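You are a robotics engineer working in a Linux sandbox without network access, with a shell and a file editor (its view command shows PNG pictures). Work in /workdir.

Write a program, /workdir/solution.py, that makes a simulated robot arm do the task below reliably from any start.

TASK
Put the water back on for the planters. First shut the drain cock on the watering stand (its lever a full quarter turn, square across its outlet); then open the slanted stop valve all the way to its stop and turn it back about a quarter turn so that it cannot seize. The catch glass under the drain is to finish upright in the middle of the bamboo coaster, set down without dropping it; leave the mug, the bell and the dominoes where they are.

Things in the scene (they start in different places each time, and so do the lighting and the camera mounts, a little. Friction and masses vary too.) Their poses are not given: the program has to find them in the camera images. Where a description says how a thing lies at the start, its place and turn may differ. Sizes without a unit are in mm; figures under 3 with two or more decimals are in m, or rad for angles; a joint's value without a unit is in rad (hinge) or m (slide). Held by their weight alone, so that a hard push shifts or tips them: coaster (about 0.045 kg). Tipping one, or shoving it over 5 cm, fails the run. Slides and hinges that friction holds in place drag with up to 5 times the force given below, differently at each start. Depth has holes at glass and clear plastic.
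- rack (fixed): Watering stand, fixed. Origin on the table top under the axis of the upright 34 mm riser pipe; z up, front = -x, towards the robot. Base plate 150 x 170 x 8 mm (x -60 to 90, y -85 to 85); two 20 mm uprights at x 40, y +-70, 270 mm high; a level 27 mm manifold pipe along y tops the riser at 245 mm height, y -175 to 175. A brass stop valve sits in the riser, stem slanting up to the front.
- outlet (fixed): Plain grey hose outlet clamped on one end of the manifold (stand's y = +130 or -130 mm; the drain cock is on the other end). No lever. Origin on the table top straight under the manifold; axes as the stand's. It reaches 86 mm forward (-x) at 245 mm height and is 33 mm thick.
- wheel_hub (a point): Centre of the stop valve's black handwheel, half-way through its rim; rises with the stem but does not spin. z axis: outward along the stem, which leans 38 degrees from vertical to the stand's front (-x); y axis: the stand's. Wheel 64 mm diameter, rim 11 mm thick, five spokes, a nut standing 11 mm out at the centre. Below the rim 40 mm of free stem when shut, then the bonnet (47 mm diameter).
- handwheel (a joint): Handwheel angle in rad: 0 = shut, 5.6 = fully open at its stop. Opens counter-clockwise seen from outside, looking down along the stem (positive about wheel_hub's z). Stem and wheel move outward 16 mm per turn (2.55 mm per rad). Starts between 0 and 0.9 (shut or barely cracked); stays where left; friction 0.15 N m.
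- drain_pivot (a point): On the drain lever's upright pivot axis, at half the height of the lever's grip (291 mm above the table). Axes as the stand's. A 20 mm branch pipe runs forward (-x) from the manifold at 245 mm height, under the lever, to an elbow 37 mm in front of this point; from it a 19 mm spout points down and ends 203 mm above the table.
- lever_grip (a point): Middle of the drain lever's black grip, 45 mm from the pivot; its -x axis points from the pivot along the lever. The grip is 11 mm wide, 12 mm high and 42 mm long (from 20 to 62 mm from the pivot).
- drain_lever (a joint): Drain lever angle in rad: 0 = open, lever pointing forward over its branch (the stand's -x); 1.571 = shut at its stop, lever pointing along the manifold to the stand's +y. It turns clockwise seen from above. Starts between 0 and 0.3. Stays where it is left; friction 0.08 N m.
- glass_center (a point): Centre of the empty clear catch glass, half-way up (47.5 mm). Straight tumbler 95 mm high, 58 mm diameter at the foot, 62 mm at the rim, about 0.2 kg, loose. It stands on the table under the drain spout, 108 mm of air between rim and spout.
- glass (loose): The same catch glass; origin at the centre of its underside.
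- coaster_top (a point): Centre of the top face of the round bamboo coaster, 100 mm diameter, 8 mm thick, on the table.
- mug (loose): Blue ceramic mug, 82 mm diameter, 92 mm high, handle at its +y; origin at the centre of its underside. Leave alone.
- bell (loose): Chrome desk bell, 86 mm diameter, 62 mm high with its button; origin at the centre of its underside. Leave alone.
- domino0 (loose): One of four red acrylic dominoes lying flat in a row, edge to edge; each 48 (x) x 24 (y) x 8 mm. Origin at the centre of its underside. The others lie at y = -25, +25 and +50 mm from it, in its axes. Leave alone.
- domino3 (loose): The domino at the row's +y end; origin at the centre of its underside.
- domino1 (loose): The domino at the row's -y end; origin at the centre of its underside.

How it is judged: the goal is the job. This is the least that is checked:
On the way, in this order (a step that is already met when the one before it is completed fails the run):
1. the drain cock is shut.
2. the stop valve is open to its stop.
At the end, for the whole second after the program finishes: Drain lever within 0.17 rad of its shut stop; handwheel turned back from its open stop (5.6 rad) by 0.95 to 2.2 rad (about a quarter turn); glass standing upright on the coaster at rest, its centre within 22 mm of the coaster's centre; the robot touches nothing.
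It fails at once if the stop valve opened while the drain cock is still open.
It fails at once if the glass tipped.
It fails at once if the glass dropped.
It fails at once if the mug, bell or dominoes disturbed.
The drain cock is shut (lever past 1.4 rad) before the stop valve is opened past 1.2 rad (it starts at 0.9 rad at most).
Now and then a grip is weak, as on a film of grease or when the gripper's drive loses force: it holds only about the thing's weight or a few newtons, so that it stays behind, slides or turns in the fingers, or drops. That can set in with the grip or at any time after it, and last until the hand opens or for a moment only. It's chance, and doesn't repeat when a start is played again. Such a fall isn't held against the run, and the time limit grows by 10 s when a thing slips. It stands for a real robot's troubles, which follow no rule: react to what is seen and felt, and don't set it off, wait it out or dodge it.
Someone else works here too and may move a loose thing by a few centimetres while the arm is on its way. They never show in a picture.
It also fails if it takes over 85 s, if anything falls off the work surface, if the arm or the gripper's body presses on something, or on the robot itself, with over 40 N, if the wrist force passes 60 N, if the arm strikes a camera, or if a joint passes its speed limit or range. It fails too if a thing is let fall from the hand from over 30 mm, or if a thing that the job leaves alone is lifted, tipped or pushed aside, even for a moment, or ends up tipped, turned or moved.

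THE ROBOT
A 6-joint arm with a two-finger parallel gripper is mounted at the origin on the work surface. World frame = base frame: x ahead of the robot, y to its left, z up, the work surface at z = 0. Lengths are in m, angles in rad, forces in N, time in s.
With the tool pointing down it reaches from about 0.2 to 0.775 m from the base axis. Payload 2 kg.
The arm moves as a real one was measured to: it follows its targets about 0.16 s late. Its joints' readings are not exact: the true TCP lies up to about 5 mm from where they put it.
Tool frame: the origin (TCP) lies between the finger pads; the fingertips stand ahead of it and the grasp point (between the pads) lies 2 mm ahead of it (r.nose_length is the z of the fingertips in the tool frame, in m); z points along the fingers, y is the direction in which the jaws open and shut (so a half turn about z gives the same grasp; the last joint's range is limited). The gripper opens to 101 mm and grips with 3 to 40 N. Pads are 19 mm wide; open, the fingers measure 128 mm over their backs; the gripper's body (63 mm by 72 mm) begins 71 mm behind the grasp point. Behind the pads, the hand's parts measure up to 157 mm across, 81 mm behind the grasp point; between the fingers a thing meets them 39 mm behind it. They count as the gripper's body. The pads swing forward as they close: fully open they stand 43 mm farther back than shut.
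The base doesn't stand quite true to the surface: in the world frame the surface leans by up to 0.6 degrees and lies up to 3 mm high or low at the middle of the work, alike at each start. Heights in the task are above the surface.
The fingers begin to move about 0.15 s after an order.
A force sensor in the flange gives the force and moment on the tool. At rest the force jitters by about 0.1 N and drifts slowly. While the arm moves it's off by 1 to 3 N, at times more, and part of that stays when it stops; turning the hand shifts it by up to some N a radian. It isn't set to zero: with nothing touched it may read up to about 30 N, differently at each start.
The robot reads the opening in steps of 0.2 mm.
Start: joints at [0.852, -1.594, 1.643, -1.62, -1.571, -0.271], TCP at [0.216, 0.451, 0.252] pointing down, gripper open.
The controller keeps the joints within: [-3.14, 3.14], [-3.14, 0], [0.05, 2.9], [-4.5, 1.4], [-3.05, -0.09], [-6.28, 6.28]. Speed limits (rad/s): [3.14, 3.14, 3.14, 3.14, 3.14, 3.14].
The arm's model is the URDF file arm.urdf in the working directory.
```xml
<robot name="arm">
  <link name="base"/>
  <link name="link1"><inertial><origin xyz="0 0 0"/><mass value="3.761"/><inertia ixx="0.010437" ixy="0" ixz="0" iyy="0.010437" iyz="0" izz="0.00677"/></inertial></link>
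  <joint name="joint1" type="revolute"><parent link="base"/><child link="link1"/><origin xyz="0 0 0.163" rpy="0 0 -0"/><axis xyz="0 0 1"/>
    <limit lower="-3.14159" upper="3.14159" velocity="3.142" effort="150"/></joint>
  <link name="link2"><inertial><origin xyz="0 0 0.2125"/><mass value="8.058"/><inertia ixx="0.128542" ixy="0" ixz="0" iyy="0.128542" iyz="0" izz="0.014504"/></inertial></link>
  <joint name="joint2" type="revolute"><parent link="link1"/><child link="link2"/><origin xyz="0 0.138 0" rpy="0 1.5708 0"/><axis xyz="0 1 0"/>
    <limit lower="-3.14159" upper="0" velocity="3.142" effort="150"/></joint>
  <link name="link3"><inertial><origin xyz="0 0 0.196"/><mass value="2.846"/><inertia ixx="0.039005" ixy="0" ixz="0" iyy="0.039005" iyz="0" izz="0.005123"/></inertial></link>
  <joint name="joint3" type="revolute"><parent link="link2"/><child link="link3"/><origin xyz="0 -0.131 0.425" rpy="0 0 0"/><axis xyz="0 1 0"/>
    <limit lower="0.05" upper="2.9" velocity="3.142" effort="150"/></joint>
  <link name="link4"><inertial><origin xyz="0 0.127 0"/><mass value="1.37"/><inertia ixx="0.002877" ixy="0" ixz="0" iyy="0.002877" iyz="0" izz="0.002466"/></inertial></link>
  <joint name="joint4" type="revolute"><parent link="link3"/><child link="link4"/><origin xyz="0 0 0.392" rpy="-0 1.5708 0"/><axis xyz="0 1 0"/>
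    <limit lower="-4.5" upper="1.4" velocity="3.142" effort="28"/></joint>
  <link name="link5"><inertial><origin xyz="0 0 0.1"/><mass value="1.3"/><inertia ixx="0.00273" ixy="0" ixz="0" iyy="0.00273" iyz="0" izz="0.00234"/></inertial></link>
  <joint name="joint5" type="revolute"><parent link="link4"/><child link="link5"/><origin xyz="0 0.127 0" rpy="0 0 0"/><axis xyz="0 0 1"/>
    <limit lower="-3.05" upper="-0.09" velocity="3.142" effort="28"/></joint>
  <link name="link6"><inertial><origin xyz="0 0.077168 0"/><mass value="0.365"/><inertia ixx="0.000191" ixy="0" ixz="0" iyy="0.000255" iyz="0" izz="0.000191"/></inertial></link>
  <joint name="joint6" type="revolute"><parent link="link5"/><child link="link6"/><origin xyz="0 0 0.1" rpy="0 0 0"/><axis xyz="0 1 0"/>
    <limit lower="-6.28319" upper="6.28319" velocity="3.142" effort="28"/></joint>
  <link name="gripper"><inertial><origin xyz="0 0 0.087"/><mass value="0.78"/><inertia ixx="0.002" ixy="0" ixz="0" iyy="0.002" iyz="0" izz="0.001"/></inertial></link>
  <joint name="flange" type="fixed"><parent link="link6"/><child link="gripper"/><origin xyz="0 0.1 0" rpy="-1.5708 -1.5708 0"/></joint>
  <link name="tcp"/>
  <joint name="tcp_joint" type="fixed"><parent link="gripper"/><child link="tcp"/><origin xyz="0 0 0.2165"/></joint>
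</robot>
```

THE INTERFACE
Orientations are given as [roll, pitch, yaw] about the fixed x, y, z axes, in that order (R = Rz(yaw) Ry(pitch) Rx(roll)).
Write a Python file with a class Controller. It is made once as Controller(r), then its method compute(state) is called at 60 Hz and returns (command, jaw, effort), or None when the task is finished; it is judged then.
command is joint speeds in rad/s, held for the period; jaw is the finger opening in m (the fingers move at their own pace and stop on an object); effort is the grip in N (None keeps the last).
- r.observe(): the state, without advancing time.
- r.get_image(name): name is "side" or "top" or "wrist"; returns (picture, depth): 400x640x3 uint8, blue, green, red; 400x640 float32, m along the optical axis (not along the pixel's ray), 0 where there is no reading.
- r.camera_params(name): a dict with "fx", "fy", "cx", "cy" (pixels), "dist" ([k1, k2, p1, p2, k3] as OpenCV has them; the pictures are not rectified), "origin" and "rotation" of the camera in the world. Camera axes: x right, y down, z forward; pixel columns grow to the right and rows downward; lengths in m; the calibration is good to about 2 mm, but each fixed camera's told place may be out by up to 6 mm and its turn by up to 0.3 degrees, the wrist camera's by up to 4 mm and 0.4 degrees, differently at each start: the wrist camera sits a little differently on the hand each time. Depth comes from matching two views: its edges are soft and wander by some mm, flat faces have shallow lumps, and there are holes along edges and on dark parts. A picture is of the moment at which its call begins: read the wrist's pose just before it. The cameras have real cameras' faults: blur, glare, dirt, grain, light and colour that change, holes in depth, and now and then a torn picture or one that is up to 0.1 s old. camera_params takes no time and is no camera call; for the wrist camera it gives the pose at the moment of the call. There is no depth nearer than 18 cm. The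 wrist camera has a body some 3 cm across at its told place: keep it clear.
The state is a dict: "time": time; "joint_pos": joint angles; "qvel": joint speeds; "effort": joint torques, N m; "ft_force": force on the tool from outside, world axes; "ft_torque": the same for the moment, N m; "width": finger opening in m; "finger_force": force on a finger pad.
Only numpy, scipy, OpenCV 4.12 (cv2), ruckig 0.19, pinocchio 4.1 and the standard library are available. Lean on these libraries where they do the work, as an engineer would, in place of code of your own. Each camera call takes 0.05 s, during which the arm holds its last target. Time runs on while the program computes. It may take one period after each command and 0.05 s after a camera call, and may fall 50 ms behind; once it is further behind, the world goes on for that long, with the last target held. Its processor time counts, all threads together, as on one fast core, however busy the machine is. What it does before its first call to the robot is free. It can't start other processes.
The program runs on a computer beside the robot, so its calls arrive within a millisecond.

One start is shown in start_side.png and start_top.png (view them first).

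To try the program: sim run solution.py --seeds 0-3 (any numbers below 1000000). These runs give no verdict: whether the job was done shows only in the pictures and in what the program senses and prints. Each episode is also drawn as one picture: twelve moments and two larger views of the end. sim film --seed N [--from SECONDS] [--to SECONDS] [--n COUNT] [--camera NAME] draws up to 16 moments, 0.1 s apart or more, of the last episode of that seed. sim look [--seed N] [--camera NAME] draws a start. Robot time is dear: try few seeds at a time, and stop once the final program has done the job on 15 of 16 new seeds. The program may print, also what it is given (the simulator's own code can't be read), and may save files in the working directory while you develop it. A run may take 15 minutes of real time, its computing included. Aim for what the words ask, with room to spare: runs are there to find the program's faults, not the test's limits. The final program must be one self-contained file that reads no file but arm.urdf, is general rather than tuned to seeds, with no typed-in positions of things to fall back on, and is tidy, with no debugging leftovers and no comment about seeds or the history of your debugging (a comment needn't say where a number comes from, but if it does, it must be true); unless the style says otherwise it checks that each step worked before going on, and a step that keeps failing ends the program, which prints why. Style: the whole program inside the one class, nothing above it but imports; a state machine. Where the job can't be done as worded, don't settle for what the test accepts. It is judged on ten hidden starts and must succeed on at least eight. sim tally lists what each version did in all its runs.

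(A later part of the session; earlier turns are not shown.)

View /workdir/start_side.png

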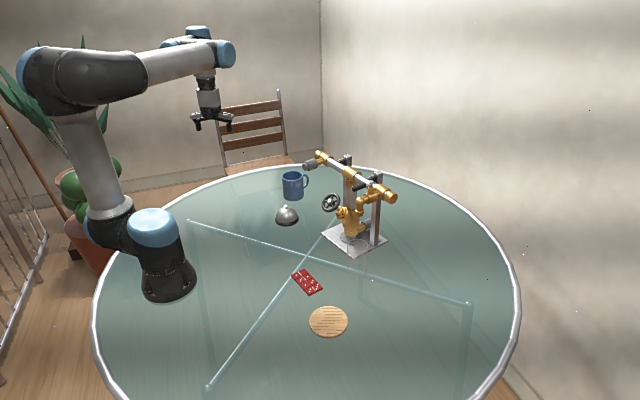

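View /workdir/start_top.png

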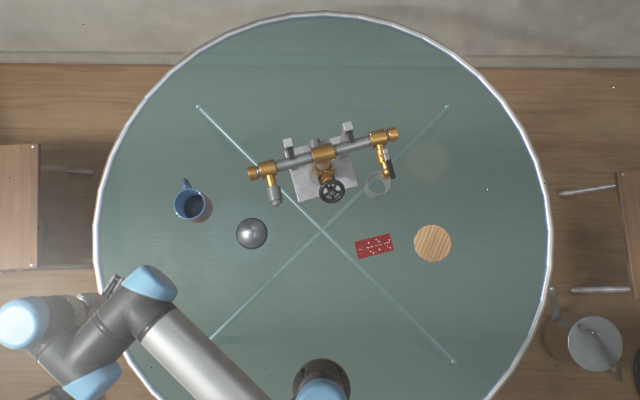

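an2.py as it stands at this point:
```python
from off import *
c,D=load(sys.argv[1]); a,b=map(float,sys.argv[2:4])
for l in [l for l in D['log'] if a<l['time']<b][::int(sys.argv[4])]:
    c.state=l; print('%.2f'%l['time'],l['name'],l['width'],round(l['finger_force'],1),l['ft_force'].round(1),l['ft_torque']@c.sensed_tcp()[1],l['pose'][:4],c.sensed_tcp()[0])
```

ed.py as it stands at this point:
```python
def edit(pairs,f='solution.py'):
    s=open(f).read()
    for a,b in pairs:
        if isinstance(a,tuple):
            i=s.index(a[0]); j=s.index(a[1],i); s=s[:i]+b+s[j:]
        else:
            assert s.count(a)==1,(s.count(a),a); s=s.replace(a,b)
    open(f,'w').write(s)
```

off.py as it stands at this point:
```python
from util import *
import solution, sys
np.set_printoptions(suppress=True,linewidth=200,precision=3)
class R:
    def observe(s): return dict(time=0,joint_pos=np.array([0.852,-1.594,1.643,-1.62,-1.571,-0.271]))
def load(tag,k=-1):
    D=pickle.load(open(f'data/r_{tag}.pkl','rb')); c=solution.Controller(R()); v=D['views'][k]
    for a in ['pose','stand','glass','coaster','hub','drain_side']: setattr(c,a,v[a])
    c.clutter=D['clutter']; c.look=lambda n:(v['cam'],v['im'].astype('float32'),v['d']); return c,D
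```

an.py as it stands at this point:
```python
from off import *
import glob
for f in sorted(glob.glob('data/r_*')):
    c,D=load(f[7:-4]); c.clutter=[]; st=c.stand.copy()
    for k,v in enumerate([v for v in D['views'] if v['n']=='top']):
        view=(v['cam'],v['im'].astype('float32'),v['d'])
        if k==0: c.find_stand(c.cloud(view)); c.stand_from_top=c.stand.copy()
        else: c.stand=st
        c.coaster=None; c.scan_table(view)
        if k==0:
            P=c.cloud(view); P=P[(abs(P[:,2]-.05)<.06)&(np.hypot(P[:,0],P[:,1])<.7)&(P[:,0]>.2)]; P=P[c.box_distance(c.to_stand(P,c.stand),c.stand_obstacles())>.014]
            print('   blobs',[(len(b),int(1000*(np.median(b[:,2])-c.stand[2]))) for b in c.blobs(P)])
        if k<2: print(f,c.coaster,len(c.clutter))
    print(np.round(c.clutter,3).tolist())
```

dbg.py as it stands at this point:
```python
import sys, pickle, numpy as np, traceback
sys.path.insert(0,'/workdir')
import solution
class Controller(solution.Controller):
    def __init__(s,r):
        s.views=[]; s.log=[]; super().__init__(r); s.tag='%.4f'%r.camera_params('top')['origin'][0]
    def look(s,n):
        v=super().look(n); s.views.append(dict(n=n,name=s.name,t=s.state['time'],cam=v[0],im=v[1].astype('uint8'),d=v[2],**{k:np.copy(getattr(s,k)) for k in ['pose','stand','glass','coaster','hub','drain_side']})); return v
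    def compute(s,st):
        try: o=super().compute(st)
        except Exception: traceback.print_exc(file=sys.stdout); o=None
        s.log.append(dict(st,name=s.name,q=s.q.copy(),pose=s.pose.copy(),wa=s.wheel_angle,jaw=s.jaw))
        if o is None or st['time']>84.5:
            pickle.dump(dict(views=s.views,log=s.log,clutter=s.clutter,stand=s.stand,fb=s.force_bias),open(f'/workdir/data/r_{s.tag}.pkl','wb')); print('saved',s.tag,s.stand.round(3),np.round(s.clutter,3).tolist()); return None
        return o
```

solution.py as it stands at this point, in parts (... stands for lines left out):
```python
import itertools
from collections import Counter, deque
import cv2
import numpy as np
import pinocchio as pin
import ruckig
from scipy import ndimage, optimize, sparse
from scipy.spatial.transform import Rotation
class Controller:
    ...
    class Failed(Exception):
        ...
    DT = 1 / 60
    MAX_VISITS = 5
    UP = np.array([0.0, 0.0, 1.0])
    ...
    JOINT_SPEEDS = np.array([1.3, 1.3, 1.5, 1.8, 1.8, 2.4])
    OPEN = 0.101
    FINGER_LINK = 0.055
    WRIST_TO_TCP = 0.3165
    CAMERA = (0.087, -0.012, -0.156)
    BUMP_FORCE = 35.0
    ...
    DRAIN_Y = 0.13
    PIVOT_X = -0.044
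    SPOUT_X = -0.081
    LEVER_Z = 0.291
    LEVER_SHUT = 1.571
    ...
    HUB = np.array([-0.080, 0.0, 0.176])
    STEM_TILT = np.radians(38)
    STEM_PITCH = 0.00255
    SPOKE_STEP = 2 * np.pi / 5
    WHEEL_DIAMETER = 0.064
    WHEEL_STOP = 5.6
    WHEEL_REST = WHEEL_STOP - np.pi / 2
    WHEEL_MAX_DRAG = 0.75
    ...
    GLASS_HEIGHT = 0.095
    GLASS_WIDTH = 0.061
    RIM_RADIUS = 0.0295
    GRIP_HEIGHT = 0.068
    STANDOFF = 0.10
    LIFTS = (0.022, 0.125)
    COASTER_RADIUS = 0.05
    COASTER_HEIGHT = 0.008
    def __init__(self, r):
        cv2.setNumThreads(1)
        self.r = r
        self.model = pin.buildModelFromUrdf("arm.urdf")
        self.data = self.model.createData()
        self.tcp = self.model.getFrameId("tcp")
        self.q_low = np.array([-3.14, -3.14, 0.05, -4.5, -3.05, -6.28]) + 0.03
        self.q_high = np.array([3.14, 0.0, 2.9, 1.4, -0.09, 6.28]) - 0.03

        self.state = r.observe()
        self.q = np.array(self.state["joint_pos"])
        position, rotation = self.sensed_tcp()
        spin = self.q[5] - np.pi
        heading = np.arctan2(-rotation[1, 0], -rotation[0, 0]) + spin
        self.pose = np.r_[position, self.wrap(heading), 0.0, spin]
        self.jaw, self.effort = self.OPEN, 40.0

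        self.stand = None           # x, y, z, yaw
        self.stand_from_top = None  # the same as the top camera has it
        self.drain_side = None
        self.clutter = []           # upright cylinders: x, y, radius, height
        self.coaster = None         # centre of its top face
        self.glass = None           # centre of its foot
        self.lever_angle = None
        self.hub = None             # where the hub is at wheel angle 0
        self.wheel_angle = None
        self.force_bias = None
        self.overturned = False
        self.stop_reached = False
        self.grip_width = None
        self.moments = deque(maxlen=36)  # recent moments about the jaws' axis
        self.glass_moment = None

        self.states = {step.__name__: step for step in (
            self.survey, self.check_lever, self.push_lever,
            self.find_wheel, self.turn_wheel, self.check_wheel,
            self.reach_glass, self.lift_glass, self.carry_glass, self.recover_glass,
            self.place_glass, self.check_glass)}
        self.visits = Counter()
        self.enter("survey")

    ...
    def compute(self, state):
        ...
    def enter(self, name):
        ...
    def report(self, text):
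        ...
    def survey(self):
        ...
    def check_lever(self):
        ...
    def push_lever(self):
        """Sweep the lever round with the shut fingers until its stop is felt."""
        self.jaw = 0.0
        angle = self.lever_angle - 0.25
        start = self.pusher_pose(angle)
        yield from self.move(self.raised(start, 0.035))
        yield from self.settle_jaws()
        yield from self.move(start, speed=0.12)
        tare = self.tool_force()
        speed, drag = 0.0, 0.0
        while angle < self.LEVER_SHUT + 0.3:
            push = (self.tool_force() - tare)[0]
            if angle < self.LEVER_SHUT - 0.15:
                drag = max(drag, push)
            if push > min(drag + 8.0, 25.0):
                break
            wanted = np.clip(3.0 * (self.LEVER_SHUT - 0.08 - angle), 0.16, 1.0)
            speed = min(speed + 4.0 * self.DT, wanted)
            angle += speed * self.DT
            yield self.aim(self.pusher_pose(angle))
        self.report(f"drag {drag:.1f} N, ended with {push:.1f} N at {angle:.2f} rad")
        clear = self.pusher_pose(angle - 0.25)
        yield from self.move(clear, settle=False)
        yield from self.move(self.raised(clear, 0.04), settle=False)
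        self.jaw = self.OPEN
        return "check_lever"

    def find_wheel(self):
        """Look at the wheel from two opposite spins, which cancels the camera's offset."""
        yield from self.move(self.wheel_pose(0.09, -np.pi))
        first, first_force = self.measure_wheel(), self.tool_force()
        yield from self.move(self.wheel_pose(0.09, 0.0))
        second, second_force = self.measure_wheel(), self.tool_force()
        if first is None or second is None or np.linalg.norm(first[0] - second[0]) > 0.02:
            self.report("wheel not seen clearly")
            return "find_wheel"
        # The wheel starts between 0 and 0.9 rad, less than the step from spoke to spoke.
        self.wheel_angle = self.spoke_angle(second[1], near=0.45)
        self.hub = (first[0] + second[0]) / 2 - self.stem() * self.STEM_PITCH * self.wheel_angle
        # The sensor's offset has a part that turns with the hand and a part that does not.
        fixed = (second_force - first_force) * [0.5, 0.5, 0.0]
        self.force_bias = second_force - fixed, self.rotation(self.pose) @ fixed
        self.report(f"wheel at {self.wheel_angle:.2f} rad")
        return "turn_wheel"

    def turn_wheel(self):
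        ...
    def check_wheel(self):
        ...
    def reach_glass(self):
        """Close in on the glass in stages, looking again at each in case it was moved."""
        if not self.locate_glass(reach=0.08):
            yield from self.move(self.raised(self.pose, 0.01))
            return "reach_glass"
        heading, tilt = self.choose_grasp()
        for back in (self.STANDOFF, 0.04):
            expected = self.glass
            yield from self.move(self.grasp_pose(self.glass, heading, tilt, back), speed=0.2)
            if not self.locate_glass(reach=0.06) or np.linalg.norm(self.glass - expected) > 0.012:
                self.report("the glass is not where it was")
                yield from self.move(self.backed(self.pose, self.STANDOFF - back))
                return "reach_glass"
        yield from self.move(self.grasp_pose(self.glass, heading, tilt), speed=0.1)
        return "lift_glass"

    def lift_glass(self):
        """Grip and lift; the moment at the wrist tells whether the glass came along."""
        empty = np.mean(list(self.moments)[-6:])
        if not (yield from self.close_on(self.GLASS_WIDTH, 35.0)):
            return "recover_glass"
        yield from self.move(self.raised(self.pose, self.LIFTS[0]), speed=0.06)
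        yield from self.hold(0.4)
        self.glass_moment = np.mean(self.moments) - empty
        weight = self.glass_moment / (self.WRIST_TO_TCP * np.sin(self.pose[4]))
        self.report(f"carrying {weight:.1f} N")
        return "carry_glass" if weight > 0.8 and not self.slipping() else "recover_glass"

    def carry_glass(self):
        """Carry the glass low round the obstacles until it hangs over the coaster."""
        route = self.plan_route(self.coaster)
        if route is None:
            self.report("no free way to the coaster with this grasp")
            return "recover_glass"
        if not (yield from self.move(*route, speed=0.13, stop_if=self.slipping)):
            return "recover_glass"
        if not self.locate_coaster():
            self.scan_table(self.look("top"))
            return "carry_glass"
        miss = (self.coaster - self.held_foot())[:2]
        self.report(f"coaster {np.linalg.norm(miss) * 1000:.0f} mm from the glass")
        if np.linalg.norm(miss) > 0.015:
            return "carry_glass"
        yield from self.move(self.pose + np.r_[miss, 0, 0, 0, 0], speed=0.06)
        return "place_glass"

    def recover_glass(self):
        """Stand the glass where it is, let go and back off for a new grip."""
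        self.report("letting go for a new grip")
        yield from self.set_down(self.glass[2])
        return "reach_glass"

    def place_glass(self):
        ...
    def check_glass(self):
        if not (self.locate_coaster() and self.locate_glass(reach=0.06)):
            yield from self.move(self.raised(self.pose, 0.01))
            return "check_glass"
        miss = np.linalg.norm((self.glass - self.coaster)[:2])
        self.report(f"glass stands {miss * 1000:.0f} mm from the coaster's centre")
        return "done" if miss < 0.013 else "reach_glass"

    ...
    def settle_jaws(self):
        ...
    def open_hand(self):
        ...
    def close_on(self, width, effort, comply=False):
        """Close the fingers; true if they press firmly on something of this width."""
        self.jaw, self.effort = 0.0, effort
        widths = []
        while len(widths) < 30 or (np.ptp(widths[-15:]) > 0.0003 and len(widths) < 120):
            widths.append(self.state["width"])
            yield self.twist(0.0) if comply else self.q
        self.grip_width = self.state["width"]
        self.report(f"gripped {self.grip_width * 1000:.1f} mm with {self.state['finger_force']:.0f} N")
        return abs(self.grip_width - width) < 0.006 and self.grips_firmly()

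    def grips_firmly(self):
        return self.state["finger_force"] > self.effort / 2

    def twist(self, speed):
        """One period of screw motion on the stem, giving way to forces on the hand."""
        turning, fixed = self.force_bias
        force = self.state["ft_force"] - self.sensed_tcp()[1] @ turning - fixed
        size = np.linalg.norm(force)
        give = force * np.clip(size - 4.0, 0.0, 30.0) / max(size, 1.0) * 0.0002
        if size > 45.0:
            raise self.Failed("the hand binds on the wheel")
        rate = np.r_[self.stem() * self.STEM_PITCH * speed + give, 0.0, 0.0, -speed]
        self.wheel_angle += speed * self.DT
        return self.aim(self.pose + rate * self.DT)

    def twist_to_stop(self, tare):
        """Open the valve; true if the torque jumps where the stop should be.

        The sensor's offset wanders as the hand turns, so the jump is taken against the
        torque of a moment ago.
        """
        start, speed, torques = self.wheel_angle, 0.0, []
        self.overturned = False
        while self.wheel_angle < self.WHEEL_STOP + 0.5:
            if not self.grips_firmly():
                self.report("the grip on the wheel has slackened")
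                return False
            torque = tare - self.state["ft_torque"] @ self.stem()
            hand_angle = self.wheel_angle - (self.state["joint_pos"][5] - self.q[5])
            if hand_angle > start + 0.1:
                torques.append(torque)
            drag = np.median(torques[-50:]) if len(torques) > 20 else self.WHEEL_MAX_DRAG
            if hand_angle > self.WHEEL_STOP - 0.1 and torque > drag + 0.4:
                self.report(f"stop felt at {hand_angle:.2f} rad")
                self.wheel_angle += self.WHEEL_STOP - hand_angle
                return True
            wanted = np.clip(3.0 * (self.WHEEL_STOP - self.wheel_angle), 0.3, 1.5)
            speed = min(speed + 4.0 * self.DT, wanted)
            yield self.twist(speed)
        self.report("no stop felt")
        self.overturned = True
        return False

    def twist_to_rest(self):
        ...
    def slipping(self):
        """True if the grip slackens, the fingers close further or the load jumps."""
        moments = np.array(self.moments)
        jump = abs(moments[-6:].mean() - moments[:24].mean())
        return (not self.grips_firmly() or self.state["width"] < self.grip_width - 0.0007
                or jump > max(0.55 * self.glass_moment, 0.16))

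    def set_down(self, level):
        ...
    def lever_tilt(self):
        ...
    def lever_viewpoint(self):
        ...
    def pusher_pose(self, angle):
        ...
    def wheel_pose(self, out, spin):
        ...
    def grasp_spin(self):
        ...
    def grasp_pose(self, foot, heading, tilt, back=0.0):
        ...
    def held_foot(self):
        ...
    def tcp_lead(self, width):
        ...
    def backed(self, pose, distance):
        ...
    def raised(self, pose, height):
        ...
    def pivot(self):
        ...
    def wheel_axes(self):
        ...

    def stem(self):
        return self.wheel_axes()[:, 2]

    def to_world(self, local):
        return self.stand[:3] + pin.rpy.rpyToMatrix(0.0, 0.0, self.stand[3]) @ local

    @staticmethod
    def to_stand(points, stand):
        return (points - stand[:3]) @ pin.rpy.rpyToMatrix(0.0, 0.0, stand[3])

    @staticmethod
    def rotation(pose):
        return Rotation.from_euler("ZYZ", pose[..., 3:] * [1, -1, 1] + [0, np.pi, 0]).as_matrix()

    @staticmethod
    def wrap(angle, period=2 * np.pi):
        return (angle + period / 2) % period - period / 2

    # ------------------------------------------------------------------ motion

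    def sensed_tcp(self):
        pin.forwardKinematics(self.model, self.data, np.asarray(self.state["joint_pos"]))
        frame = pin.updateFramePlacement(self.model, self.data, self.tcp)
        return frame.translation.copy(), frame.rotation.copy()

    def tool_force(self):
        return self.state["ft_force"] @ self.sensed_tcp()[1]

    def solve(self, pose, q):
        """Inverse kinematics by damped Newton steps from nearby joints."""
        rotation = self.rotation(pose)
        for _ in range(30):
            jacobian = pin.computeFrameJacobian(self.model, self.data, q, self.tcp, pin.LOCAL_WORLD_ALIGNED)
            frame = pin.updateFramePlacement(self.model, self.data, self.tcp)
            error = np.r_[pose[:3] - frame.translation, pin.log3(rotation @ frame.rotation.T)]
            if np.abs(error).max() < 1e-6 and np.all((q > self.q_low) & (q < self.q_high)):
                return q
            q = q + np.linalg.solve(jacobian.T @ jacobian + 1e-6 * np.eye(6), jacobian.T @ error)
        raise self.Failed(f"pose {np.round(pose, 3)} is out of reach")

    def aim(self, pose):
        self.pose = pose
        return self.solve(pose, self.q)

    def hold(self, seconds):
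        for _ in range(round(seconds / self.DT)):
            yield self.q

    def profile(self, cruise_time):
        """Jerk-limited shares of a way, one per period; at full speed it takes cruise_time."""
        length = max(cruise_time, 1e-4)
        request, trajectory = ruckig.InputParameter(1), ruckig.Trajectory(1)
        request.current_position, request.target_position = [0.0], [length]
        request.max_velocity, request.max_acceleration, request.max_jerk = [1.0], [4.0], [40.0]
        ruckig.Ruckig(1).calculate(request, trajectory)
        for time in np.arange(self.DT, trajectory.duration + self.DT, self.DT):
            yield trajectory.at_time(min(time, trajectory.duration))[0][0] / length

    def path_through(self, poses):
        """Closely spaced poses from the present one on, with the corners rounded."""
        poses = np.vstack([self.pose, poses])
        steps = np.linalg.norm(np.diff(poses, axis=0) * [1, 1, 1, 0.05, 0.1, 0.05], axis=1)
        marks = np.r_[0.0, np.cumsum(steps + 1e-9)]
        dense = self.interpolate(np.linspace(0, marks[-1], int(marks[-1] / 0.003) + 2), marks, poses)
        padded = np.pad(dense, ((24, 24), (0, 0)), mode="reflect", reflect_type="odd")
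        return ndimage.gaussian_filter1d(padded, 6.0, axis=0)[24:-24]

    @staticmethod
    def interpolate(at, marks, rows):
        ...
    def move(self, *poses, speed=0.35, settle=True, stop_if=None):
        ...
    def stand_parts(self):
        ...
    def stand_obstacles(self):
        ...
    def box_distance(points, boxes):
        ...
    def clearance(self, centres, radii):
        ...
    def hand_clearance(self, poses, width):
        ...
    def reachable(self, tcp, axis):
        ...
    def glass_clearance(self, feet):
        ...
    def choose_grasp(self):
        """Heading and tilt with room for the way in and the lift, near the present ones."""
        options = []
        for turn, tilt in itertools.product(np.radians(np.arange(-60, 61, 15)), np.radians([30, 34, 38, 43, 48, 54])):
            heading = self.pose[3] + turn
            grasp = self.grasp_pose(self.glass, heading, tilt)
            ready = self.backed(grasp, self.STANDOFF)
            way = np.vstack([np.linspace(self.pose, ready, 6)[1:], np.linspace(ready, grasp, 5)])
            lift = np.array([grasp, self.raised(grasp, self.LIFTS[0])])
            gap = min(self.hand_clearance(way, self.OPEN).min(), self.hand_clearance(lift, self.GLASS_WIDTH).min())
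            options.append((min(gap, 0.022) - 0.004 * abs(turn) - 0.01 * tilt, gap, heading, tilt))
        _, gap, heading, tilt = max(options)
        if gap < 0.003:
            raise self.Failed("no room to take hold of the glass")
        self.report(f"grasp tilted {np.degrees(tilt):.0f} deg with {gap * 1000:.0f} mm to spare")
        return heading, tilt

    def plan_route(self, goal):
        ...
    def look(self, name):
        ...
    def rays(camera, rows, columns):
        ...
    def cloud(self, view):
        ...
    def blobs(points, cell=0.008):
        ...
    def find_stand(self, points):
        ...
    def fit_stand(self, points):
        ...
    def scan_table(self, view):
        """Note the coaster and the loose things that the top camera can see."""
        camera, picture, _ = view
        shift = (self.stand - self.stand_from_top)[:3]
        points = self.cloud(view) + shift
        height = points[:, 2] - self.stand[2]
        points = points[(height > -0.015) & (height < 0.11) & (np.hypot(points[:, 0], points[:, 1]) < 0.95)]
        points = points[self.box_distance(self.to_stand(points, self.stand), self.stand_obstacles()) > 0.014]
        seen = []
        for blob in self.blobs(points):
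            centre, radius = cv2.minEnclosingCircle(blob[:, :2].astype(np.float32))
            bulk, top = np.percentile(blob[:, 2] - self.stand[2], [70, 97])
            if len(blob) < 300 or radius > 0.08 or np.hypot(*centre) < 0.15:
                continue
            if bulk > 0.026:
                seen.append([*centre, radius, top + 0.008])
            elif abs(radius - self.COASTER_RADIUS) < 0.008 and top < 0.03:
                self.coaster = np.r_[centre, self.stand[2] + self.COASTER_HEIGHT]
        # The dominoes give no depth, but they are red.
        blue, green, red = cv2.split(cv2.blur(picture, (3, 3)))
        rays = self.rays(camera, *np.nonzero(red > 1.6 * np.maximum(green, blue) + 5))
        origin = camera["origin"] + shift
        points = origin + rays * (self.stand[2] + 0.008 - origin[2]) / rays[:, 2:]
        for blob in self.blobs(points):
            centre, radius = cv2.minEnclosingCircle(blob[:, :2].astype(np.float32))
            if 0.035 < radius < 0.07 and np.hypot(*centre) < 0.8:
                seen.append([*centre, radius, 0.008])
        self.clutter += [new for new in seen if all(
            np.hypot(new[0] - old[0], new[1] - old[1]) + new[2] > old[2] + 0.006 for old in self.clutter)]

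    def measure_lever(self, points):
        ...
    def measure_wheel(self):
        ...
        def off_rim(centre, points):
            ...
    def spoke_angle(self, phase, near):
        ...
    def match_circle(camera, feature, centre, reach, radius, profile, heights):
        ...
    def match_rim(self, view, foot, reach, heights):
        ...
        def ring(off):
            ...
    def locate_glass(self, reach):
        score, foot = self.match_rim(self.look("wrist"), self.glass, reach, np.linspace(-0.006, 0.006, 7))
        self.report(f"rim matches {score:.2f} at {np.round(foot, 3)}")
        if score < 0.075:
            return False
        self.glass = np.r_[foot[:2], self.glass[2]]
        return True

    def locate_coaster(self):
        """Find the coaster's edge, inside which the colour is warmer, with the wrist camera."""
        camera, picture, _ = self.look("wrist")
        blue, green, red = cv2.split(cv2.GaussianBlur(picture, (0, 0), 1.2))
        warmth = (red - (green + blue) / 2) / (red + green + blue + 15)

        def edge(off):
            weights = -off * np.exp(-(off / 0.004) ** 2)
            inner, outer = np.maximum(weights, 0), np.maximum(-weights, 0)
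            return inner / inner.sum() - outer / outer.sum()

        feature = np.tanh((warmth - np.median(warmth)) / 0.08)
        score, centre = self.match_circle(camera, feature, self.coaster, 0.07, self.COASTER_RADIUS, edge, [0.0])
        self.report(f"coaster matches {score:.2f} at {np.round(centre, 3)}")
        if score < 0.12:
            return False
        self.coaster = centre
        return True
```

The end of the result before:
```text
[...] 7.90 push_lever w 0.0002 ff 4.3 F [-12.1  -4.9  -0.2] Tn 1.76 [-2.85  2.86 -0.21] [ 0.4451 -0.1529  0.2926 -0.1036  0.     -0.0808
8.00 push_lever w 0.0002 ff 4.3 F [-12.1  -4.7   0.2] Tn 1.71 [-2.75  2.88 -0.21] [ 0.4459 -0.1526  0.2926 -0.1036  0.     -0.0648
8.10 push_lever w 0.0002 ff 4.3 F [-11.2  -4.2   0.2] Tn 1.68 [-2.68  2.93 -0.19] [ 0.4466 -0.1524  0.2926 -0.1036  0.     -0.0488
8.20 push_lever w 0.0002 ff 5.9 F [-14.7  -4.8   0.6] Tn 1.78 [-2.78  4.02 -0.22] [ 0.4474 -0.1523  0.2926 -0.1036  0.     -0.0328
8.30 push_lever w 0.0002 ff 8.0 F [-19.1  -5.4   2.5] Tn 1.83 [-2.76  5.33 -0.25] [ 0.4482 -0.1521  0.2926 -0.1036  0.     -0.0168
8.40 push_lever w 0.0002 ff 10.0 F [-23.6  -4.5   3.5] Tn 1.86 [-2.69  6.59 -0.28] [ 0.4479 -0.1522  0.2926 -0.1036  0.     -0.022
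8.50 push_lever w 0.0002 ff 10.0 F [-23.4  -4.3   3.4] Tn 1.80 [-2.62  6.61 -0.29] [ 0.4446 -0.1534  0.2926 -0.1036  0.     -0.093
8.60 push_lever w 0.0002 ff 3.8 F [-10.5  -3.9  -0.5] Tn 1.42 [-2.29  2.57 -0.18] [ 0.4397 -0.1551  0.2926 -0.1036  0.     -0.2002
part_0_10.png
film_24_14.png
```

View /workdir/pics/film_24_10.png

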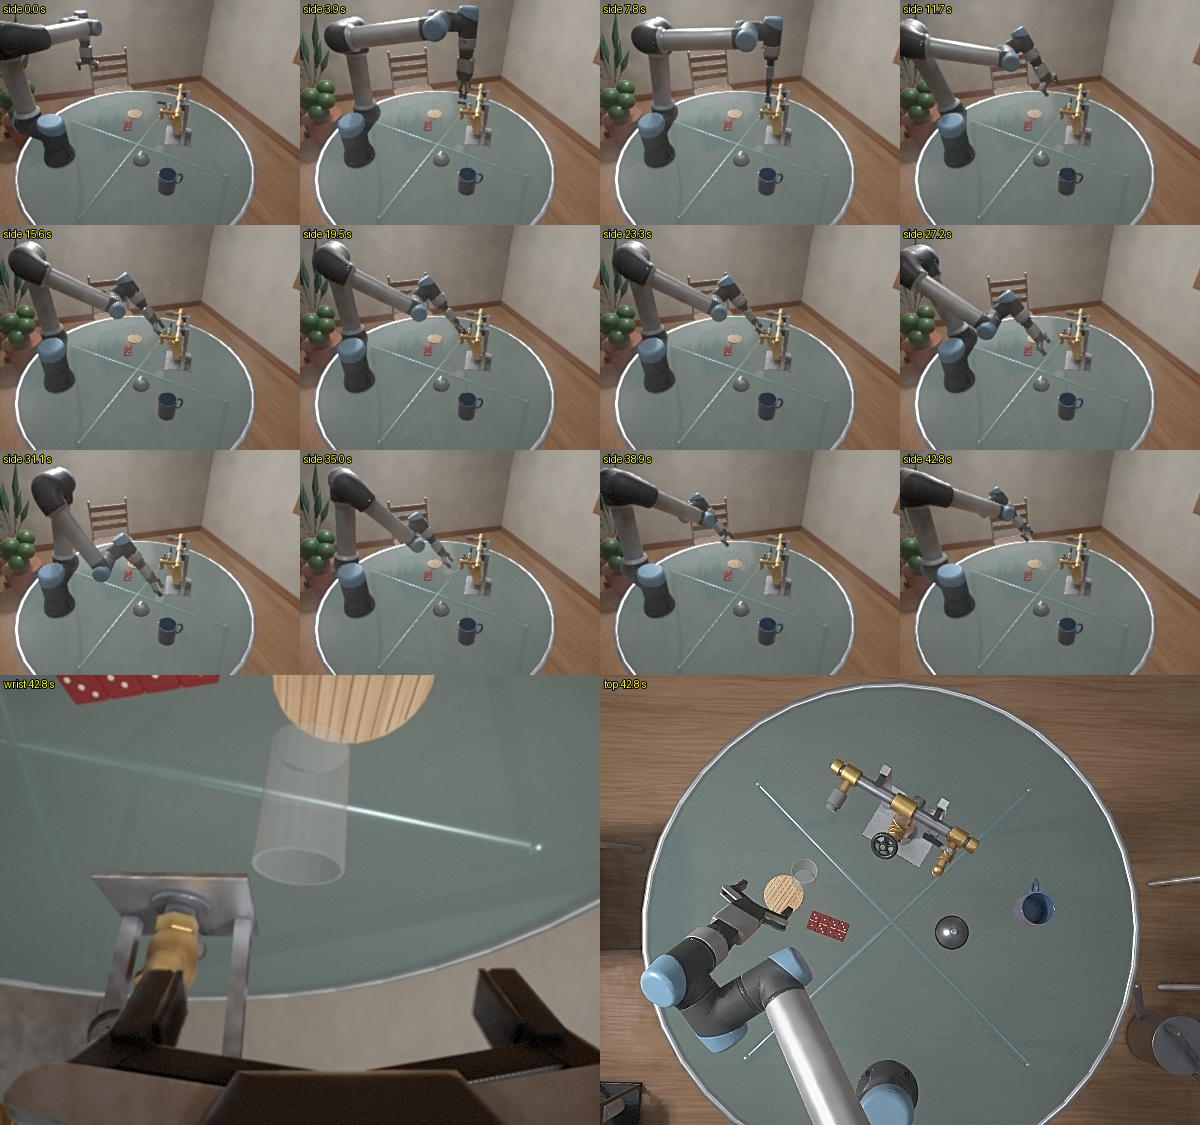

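```bash
cd /workdir; python3 an2.py 0.3350 35.73 35.83 1; cp data/r_0.3350.pkl data/r_lean.pkl; python3 - <<'E'
from ed import edit
edit([
(("        speed, drag = 0.0, 0.0","            wanted = np.clip(3.0 * (self.LEVER_SHUT"),
'''        speed, pushes = 0.0, []
        while angle < self.LEVER_SHUT + 0.3:
            pushes.append((self.tool_force() - tare)[0])
            limit = np.clip(np.median(pushes[-40:]) + 7.0, 17.0, 30.0) if angle > self.LEVER_SHUT - 0.12 else 30.0
            if pushes[-1] > limit:
                break
'''),
("        self.report(f\"drag {drag:.1f} N, ended with {push:.1f} N at {angle:.2f} rad\")","        self.report(f\"sweep ended with {pushes[-1]:.0f} N\")"),
("stop_if=self.slipping)):\n            return \"recover_glass\"","stop_if=self.slipping)):\n            return \"check_grip\""),
("self.carry_glass, self.recover_glass,\n            self.place_glass","self.carry_glass, self.check_grip,\n            self.recover_glass, self.place_glass"),
("    def recover_glass(self):",'''    def check_grip(self):
        """After a jolt, carry on only if the glass still hangs in a firm grip."""
        yield from self.hold(0.7)
        lost = self.steady_moment - np.mean(list(self.moments)[-12:])
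        # It may have slid down, and has to clear the coaster's edge.
        higher = self.raised(self.pose, 0.01)
        if (abs(lost) > 0.35 * self.glass_moment or not self.grips(self.GLASS_WIDTH)
                or self.hand_clearance(higher[None], self.GLASS_WIDTH)[0] < 0.005):
            return "recover_glass"
        self.report("the glass is still held")
        self.grip_width = self.state["width"]
        yield from self.move(higher, speed=0.06)
        return "carry_glass"

    def recover_glass(self):'''),
("        jump = abs(moments[-6:].mean() - moments[:24].mean())\n        return (not self.grips_firmly() or","        self.steady_moment = moments[:24].mean()\n        jump = abs(moments[-6:].mean() - self.steady_moment)\n        return (not self.grips(self.GLASS_WIDTH) or"),
("        self.glass_moment = None\n","        self.glass_moment = None    # the share of them that is the glass's weight\n        self.steady_moment = None\n"),
(("        return abs(self.grip_width - width) < 0.006","    def twist(self"),
'''        return self.grips(width)

    def grips(self, width):
        return abs(self.state["width"] - width) < 0.006 and self.state["finger_force"] > self.effort / 2

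'''),
("if not self.grips_firmly():","if not self.grips(self.WHEEL_DIAMETER):"),
("            if bulk > 0.026:\n","            if bulk > 0.026:\n                # A mug that shows no handle may have it on any side.\n                radius = 0.07 if bulk > 0.055 and radius < 0.05 else radius\n"),
(("    @staticmethod\n    def match_circle","    def locate_coaster"),
'''    @staticmethod
    def match_circle(camera, feature, centre, reach, radius, profile, planes):
        """Best (score, centre, axis) of a circle near centre, in one of the planes.

        A plane is a height above centre and a lean (x, y). The feature image is laid onto
        each and correlated with a template of weights profile(distance outside the circle).
        """
        step = 0.0007
        margin, half = int((radius + 0.009) / step), int(reach / step)
        span = np.arange(-margin, margin + 1) * step
        template = profile(np.hypot(*np.meshgrid(span, span)) - radius).astype(np.float32)
        intrinsics = np.array([[camera["fx"], 0, camera["cx"]], [0, camera["fy"], camera["cy"]], [0, 0, 1]])
        matches = []
        for height, lean_x, lean_y in planes:
            axes = Rotation.from_rotvec([-lean_y, lean_x, 0.0]).as_matrix()
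            pixel = step * axes[:, :2]
            corner = centre + [0.0, 0.0, height] - pixel.sum(axis=1) * (half + margin)
            homography = intrinsics @ camera["axes"].T @ np.c_[pixel, corner - camera["origin"]]
            flat = cv2.warpPerspective(feature, homography, (2 * (half + margin) + 1,) * 2,
                                       flags=cv2.INTER_LINEAR | cv2.WARP_INVERSE_MAP)
            _, score, _, place = cv2.minMaxLoc(cv2.matchTemplate(flat, template, cv2.TM_CCORR))
            matches.append((score, corner + pixel @ np.add(place, margin), axes[:, 2]))
        return max(matches, key=lambda match: match[0])

    def locate_glass(self, reach):
        """Find the glass by its rim, which shows as a thin bright line."""
        camera, picture, _ = self.look("wrist")
        grey = cv2.GaussianBlur(picture.mean(axis=2), (0, 0), 0.9)
        lines = cv2.morphologyEx(grey, cv2.MORPH_TOPHAT, np.ones((9, 9), np.uint8))
        feature = np.tanh(lines / (cv2.blur(grey, (15, 15)) + 10) / 0.08)

        def ring(off):
            line, band = np.exp(-(off / 0.001) ** 2), np.exp(-(off / 0.003) ** 2)
            return line / line.sum() - band / band.sum()

        def match(heights, leans):
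            planes = [(height, x, y) for height in heights for x in leans for y in leans]
            rim = self.glass + self.GLASS_HEIGHT * self.UP
            return self.match_circle(camera, feature, rim, reach, self.RIM_RADIUS, ring, planes)

        score, rim, axis = match(np.linspace(-0.006, 0.006, 9), [0.0])
        if score < 0.12:
            # After a slip it may stand aslant, with one side on the coaster's edge.
            score, rim, axis = match([-0.002, 0.003, 0.008], np.linspace(-0.18, 0.18, 9))
        if score < 0.075:
            self.report("glass not seen")
            return False
        self.glass_lean = np.arccos(axis[2])
        self.glass = np.r_[(rim - (self.GLASS_HEIGHT - self.GRIP_HEIGHT) * axis)[:2], self.glass[2]]
        self.report(f"rim matches {score:.2f} at {np.round(rim, 3)} {np.round(axis, 2)}")
        return True

'''),
("        self.lever_angle = None\n","        self.glass_lean = None\n        self.lever_angle = None\n"),
("score, centre = self.match_circle(camera, feature, self.coaster, 0.07, self.COASTER_RADIUS, edge, [0.0])",
 "score, centre, _ = self.match_circle(camera, feature, self.coaster, 0.07, self.COASTER_RADIUS, edge, [(0, 0, 0)])"),
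("if miss < 0.013 else","if miss < 0.013 and self.glass_lean < 0.1 else"),
])
E
cat > an.py <<'E'
from off import *
import time,glob
c,D=load('lean')
for k in range(-4,0):
    c,D=load('lean',k); t=time.time(); c.locate_glass(.08); print(c.glass,time.time()-t)
print('no glass / no coaster there:')
for t in ['0.3178','0.2982','0.3086']:
    c,D=load(t,-1); c.glass=c.glass+[0,.13,0]; c.locate_glass(.06); c.coaster=c.coaster+[0,.18,0]; c.locate_coaster()
    c,D=load(t,7); c.glass=c.glass+[0,-.13*c.drain_side,0]; c.locate_glass(.06)
c,D=load('0.3178',0); v=D['views'][0]; cv2.imwrite('m.png',cv2.resize(np.hstack([v['im'],hmap(v['cam'],v['d'],-.03,.1)])[50:300],None,fx=1.4,fy=1.4))
E
python3 an.py
```

View /workdir/m.png

```text
35.73 carry_glass 0.061184 36.7 [2.8 6.1 3.4] [ 0.002  1.388 -0.08 ] [ 0.503  0.243  0.081 -0.512] [0.518 0.226 0.081]
35.75 carry_glass 0.061184 36.7 [2.5 5.9 2.6] [-0.007  1.363 -0.087] [ 0.502  0.244  0.081 -0.512] [0.516 0.228 0.081]
35.77 carry_glass 0.060467 22.8 [2.9 5.1 5.5] [ 0.446  0.809 -0.061] [ 0.504  0.242  0.081 -0.512] [0.515 0.229 0.081]
35.78 carry_glass 0.059033 51.3 [ 4.2 10.1 -3.8] [-0.925  2.276 -0.041] [ 0.506  0.24   0.081 -0.512] [0.513 0.231 0.081]
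35.80 carry_glass 0.059033 50.8 [3.8 6.8 2.3] [-0.034  1.729 -0.072] [ 0.508  0.237  0.081 -0.512] [0.512 0.233 0.081]
35.82 carry_glass 0.059033 50.8 [3.2 6.3 3.4] [-0.14   1.52  -0.057] [ 0.51   0.235  0.081 -0.512] [0.511 0.234 0.081]
  0.0 s survey: rim matches 0.09 at [0.534 0.203 0.095] [ 0.09 -0.13  0.99]
[ 0.532  0.207 -0.001] 0.5301804542541504
  0.0 s survey: rim matches 0.10 at [0.534 0.204 0.096] [ 0.09 -0.13  0.99]
[ 0.531  0.207 -0.001] 0.479295015335083
  0.0 s survey: rim matches 0.11 at [0.533 0.204 0.096] [ 0.09 -0.13  0.99]
[ 0.531  0.208 -0.001] 0.48999691009521484
  0.0 s survey: rim matches 0.14 at [0.532 0.205 0.096] [ 0.09 -0.13  0.99]
[ 0.53   0.209 -0.001] 0.5054941177368164
no glass / no coaster there:
  0.0 s survey: glass not seen
  0.0 s survey: coaster matches 0.11 at [ 0.431 -0.179  0.012]
  0.0 s survey: rim matches 0.08 at [0.412 0.154 0.092] [-0.04 -0.18  0.98]
  0.0 s survey: glass not seen
  0.0 s survey: coaster matches 0.09 at [ 0.531 -0.089  0.013]
  0.0 s survey: glass not seen
  0.0 s survey: rim matches 0.08 at [ 0.463 -0.191  0.103] [-0.18  0.04  0.98]
  0.0 s survey: coaster matches 0.06 at [ 0.423 -0.176  0.009]
  0.0 s survey: glass not seen
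```

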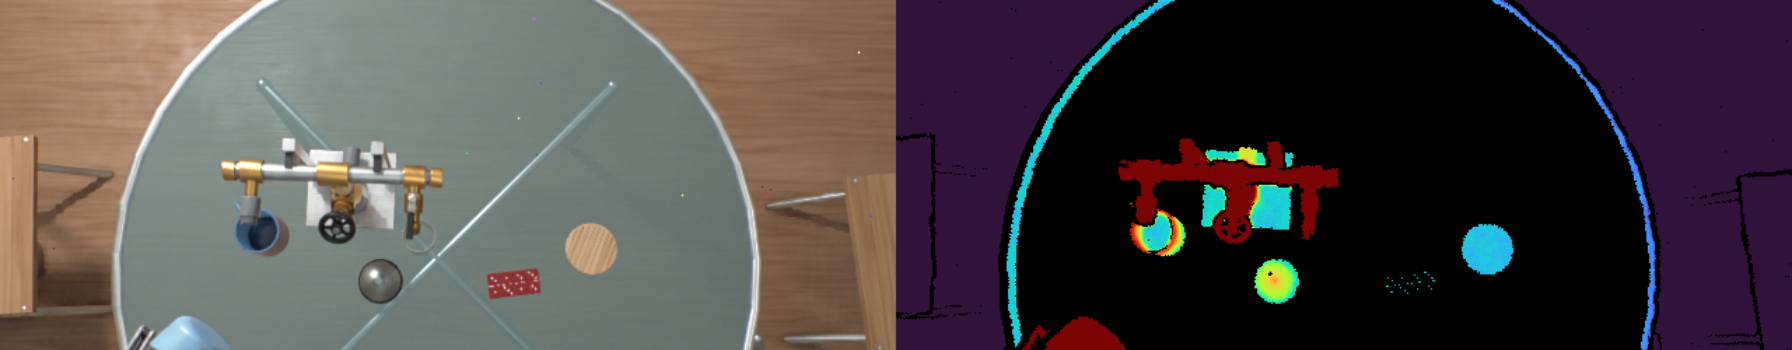

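```bash
cd /workdir; python3 - <<'E'
from ed import edit
edit([
(("        def match(heights, leans):","        self.glass_lean = np.arccos"),
'''        def match(centre, reach, heights, leans=(0.0,), axis=self.UP):
            planes = [(height, axis[0] + x, axis[1] + y) for height in heights for x in leans for y in leans]
            return self.match_circle(camera, feature, centre, reach, self.RIM_RADIUS, ring, planes)

        expected = self.glass + self.GLASS_HEIGHT * self.UP
        score, rim, axis = match(expected, reach, np.linspace(-0.006, 0.006, 9))
        if score < 0.13:
            # After a slip it may stand aslant, with one side on the coaster's edge.
            _, rim, axis = match(expected, reach, [-0.002, 0.003, 0.008], np.linspace(-0.18, 0.18, 9))
            score, rim, axis = match(rim, 0.012, np.linspace(-0.004, 0.004, 5), np.linspace(-0.06, 0.06, 7), axis)
        if score < 0.11:
            self.report("glass not seen")
            return False
'''),
("if score < 0.12:\n            return False","if score < 0.22:\n            return False"),
("self.close_on(self.GLASS_WIDTH, 35.0)","self.close_on(self.GLASS_WIDTH, 22.0)"),
('''            elif abs(radius - self.COASTER_RADIUS) < 0.008 and top < 0.03:
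                self.coaster = np.r_[centre, self.stand[2] + self.COASTER_HEIGHT]
''','''                continue
            centre, radius = cv2.minEnclosingCircle(blob[blob[:, 2] < self.stand[2] + 0.026, :2].astype(np.float32))
            if abs(radius - self.COASTER_RADIUS) < 0.008:
                self.coaster = np.r_[centre, self.stand[2] + self.COASTER_HEIGHT]
'''),
])
E
python3 an.py
cat > inj.py <<'E'
import sys, numpy as np
sys.path.insert(0,'/workdir')
import dbg
class Controller(dbg.Controller):
    """Test harness: loosens the fingers behind the program's back."""
    def __init__(s,r):
        super().__init__(r); s.mode=int(float(s.tag)*1e4)%2; s.t0={}
    def compute(s,st):
        o=super().compute(st)
        if o is None: return o
        v,j,e=o; t=st['time']
        if s.name=='turn_wheel' and s.visits[s.name]==1 and j==0 and st['finger_force']>0 and ((s.wheel_angle>2.5 and s.mode==0) or (s.stop_reached and s.wheel_angle<5 and s.mode==1)): s.t0.setdefault('w',t)
        if s.name=='turn_wheel' and s.visits[s.name]==1 and j==0 and 'w' in s.t0: j=.067
        if s.name=='carry_glass' and np.linalg.norm((s.held_foot()-s.coaster)[:2])<(.075 if s.mode==0 else .15): s.t0.setdefault('g',t)
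        if 'g' in s.t0 and s.visits['lift_glass']==1 and j==0: j=.0625
        return v,j,e
E
sim run inj.py --seeds 10,7,12 | grep -v -e "grasp tilted" | cut -c1-200
```

```text
  0.0 s survey: rim matches 0.12 at [0.523 0.21  0.102] [ 0.11 -0.17  0.98]
[ 0.52   0.215 -0.001] 0.8859753608703613
  0.0 s survey: rim matches 0.13 at [0.523 0.21  0.102] [ 0.11 -0.17  0.98]
[ 0.52   0.215 -0.001] 0.8346259593963623
  0.0 s survey: rim matches 0.15 at [0.524 0.21  0.102] [ 0.11 -0.17  0.98]
[ 0.521  0.215 -0.001] 0.8373022079467773
  0.0 s survey: rim matches 0.18 at [0.525 0.209 0.101] [ 0.11 -0.17  0.98]
[ 0.522  0.214 -0.001] 0.8335161209106445
no glass / no coaster there:
  0.0 s survey: glass not seen
  0.0 s survey: coaster matches 0.11 at [ 0.431 -0.179  0.012]
  0.0 s survey: glass not seen
  0.0 s survey: glass not seen
  0.0 s survey: coaster matches 0.09 at [ 0.531 -0.089  0.013]
  0.0 s survey: glass not seen
  0.0 s survey: glass not seen
  0.0 s survey: coaster matches 0.06 at [ 0.423 -0.176  0.009]
  0.0 s survey: glass not seen
seed 10: ran (57.92 s, 0.23 s of it while the program computed)
  peaks (forces smoothed over 0.04 s; joint_speed as a share of its limit): {'wrist_N': 20.47, 'joint_speed': 0.76}
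  printed:
      2.9 s check_lever: lever at 0.09 rad
      8.3 s push_lever: sweep ended with 24 N
     10.2 s check_lever: lever at 1.57 rad
     14.7 s find_wheel: wheel at 0.69 rad
     16.6 s turn_wheel: gripped 62.9 mm with 41 N
     18.2 s turn_wheel: the grip on the wheel has slackened
     19.8 s check_wheel: wheel at 2.51 rad (2.47 by the stem's rise)
     21.8 s turn_wheel: gripped 62.9 mm with 40 N
     24.7 s turn_wheel: stop felt at 5.61 rad
     28.2 s check_wheel: wheel at 4.04 rad (4.03 by the stem's rise)
     31.3 s reach_glass: rim matches 0.21 at [ 0.516 -0.095  0.094] [0. 0. 1.]
     31.9 s reach_glass: rim matches 0.21 at [ 0.516 -0.095  0.094] [0. 0. 1.]
     33.0 s reach_glass: rim matches 0.21 at [ 0.516 -0.095  0.094] [0. 0. 1.]
     35.2 s lift_glass: gripped 58.8 mm with 32 N
     36.6 s lift_glass: carrying 2.0 N
     36.6 s carry_glass: route of 18 steps with 32 mm to spare
     40.5 s recover_glass: letting go for a new grip
     43.9 s recover_glass: set down with 0.6 N
     45.6 s reach_glass: rim matches 0.20 at [0.535 0.207 0.097] [0. 0. 1.]
     46.6 s reach_glass: rim matches 0.22 at [0.533 0.208 0.097] [0. 0. 1.]
     47.7 s reach_glass: rim matches 0.25 at [0.533 0.207 0.097] [0. 0. 1.]
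     49.6 s lift_glass: gripped 61.4 mm with 20 N
     51.0 s lift_glass: carrying 1.8 N
     51.0 s carry_glass: route of 3 steps with 49 mm to spare
     52.3 s carry_glass: coaster matches 0.59 at [0.475 0.274 0.007]
     52.3 s carry_glass: coaster 4 mm from the glass
     54.5 s place_glass: set down with 5.1 N
     56.2 s check_glass: coaster matches 0.57 at [0.475 0.274 0.007]
     56.2 s check_glass: rim matches 0.20 at [0.476 0.272 0.105] [0. 0. 1.]
     56.2 s check_glass: glass stands 2 mm from the coaster's centre
    saved 0.3350 [ 0.649 -0.022 -0.001 -0.512] [[0.391, -0.148, 0.043, 0.06], [0.467, -0.34, 0.059, 0.087], [0.399, 0.161, 0.051, 0.008]]
seed 7: ran (58.53 s, 2.15 s of it while the program computed)
  peaks (forces smoothed over 0.04 s; joint_speed as a share of its limit): {'wrist_N': 26.98, 'joint_speed': 0.76}
  printed:
      2.9 s check_lever: lever at 0.15 rad
      8.7 s push_lever: sweep ended with 18 N
     10.6 s check_lever: lever at 1.56 rad
     15.2 s find_wheel: wheel at 0.79 rad
     17.2 s turn_wheel: gripped 62.6 mm with 41 N
     18.7 s turn_wheel: the grip on the wheel has slackened
     20.3 s check_wheel: wheel at 2.50 rad (2.49 by the stem's rise)
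     22.3 s turn_wheel: gripped 62.6 mm with 41 N
     25.3 s turn_wheel: stop felt at 5.61 rad
     28.7 s check_wheel: wheel at 4.04 rad (4.03 by the stem's rise)
     31.9 s reach_glass: rim matches 0.25 at [ 0.599 -0.069  0.095] [0. 0. 1.]
     32.5 s reach_glass: rim matches 0.23 at [ 0.599 -0.069  0.095] [0. 0. 1.]
     33.6 s reach_glass: rim matches 0.24 at [ 0.599 -0.069  0.095] [0. 0. 1.]
     35.6 s lift_glass: gripped 61.7 mm with 24 N
     36.9 s lift_glass: carrying 2.6 N
     36.9 s carry_glass: route of 14 steps with 45 mm to spare
     40.1 s recover_glass: letting go for a new grip
     42.3 s recover_glass: set down with 5.1 N
     44.0 s reach_glass: rim matches 0.18 at [ 0.524 -0.285  0.094] [0.11 0.11 0.99]
     45.6 s reach_glass: rim matches 0.25 at [ 0.522 -0.286  0.096] [0.11 0.11 0.99]
     47.4 s reach_glass: rim matches 0.22 at [ 0.523 -0.285  0.095] [0.11 0.11 0.99]
     49.9 s lift_glass: gripped 62.4 mm with 25 N
     51.2 s lift_glass: carrying 2.6 N
     51.2 s carry_glass: route of 3 steps with 84 mm to spare
     52.5 s carry_glass: coaster matches 0.78 at [ 0.452 -0.343  0.011]
     52.5 s carry_glass: coaster 6 mm from the glass
     55.1 s place_glass: set down with 5.1 N
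     56.8 s check_glass: coaster matches 0.76 at [ 0.451 -0.344  0.011]
     56.8 s check_glass: rim matches 0.29 at [ 0.446 -0.347  0.1  ] [0. 0. 1.]
     56.8 s check_glass: glass stands 6 mm from the coaster's centre
    saved 0.2950 [0.668 0.071 0.003 0.104] [[0.398, -0.171, 0.043, 0.058], [0.505, 0.369, 0.056, 0.097], [0.388, 0.151, 0.051, 0.008]]
seed 12: ran (57.69 s, 2.26 s of it while the program computed)
  peaks (forces smoothed over 0.04 s; joint_speed as a share of its limit): {'wrist_N': 24.11, 'joint_speed': 0.76}
  printed:
      2.5 s check_lever: lever at 0.06 rad
      8.6 s push_lever: sweep ended with 17 N
     10.5 s check_lever: lever at 1.58 rad
     14.9 s find_wheel: wheel at 0.29 rad
     17.0 s turn_wheel: gripped 62.6 mm with 41 N
     18.8 s turn_wheel: the grip on the wheel has slackened
     20.4 s check_wheel: wheel at 2.51 rad (2.51 by the stem's rise)
     22.4 s turn_wheel: gripped 62.6 mm with 41 N
     25.4 s turn_wheel: stop felt at 5.61 rad
     28.9 s check_wheel: wheel at 4.03 rad (4.05 by the stem's rise)
     31.9 s reach_glass: rim matches 0.21 at [0.448 0.039 0.096] [0. 0. 1.]
     32.5 s reach_glass: rim matches 0.22 at [0.448 0.039 0.096] [0. 0. 1.]
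     33.7 s reach_glass: rim matches 0.19 at [0.448 0.039 0.096] [0. 0. 1.]
     35.8 s lift_glass: gripped 60.0 mm with 26 N
     37.1 s lift_glass: carrying 2.5 N
     37.1 s carry_glass: route of 17 steps with 28 mm to spare
     40.7 s recover_glass: letting go for a new grip
     41.2 s recover_glass: set down with 5.1 N
     43.0 s reach_glass: rim matches 0.20 at [ 0.488 -0.231  0.098] [0.11 0.13 0.98]
     44.7 s reach_glass: rim matches 0.23 at [ 0.493 -0.233  0.096] [0.09 0.13 0.99]
     46.5 s reach_glass: rim matches 0.24 at [ 0.493 -0.232  0.097] [0.11 0.13 0.98]
     49.1 s lift_glass: gripped 65.2 mm with 23 N
     50.5 s lift_glass: carrying 2.3 N
     50.5 s carry_glass: route of 3 steps with 74 mm to spare
     51.7 s carry_glass: coaster matches 0.86 at [ 0.431 -0.291  0.012]
     51.7 s carry_glass: coaster 5 mm from the glass
     54.3 s place_glass: set down with 6.0 N
     56.0 s check_glass: coaster matches 0.81 at [ 0.43  -0.292  0.012]
     56.0 s check_glass: rim matches 0.24 at [ 0.423 -0.296  0.101] [0. 0. 1.]
     56.0 s check_glass: glass stands 8 mm from the coaster's centre
    saved 0.3178 [ 0.533  0.171  0.004 -0.035] [[0.373, 0.114, 0.042, 0.063], [0.459, 0.331, 0.07, 0.097], [0.37, -0.139, 0.051, 0.008]]
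seed 7 drawn, picture: /workdir/pics/film_27_7.png
seed 10 drawn, picture: /workdir/pics/film_27_10.png
seed 12 drawn, picture: /workdir/pics/film_27_12.png
3 run
```

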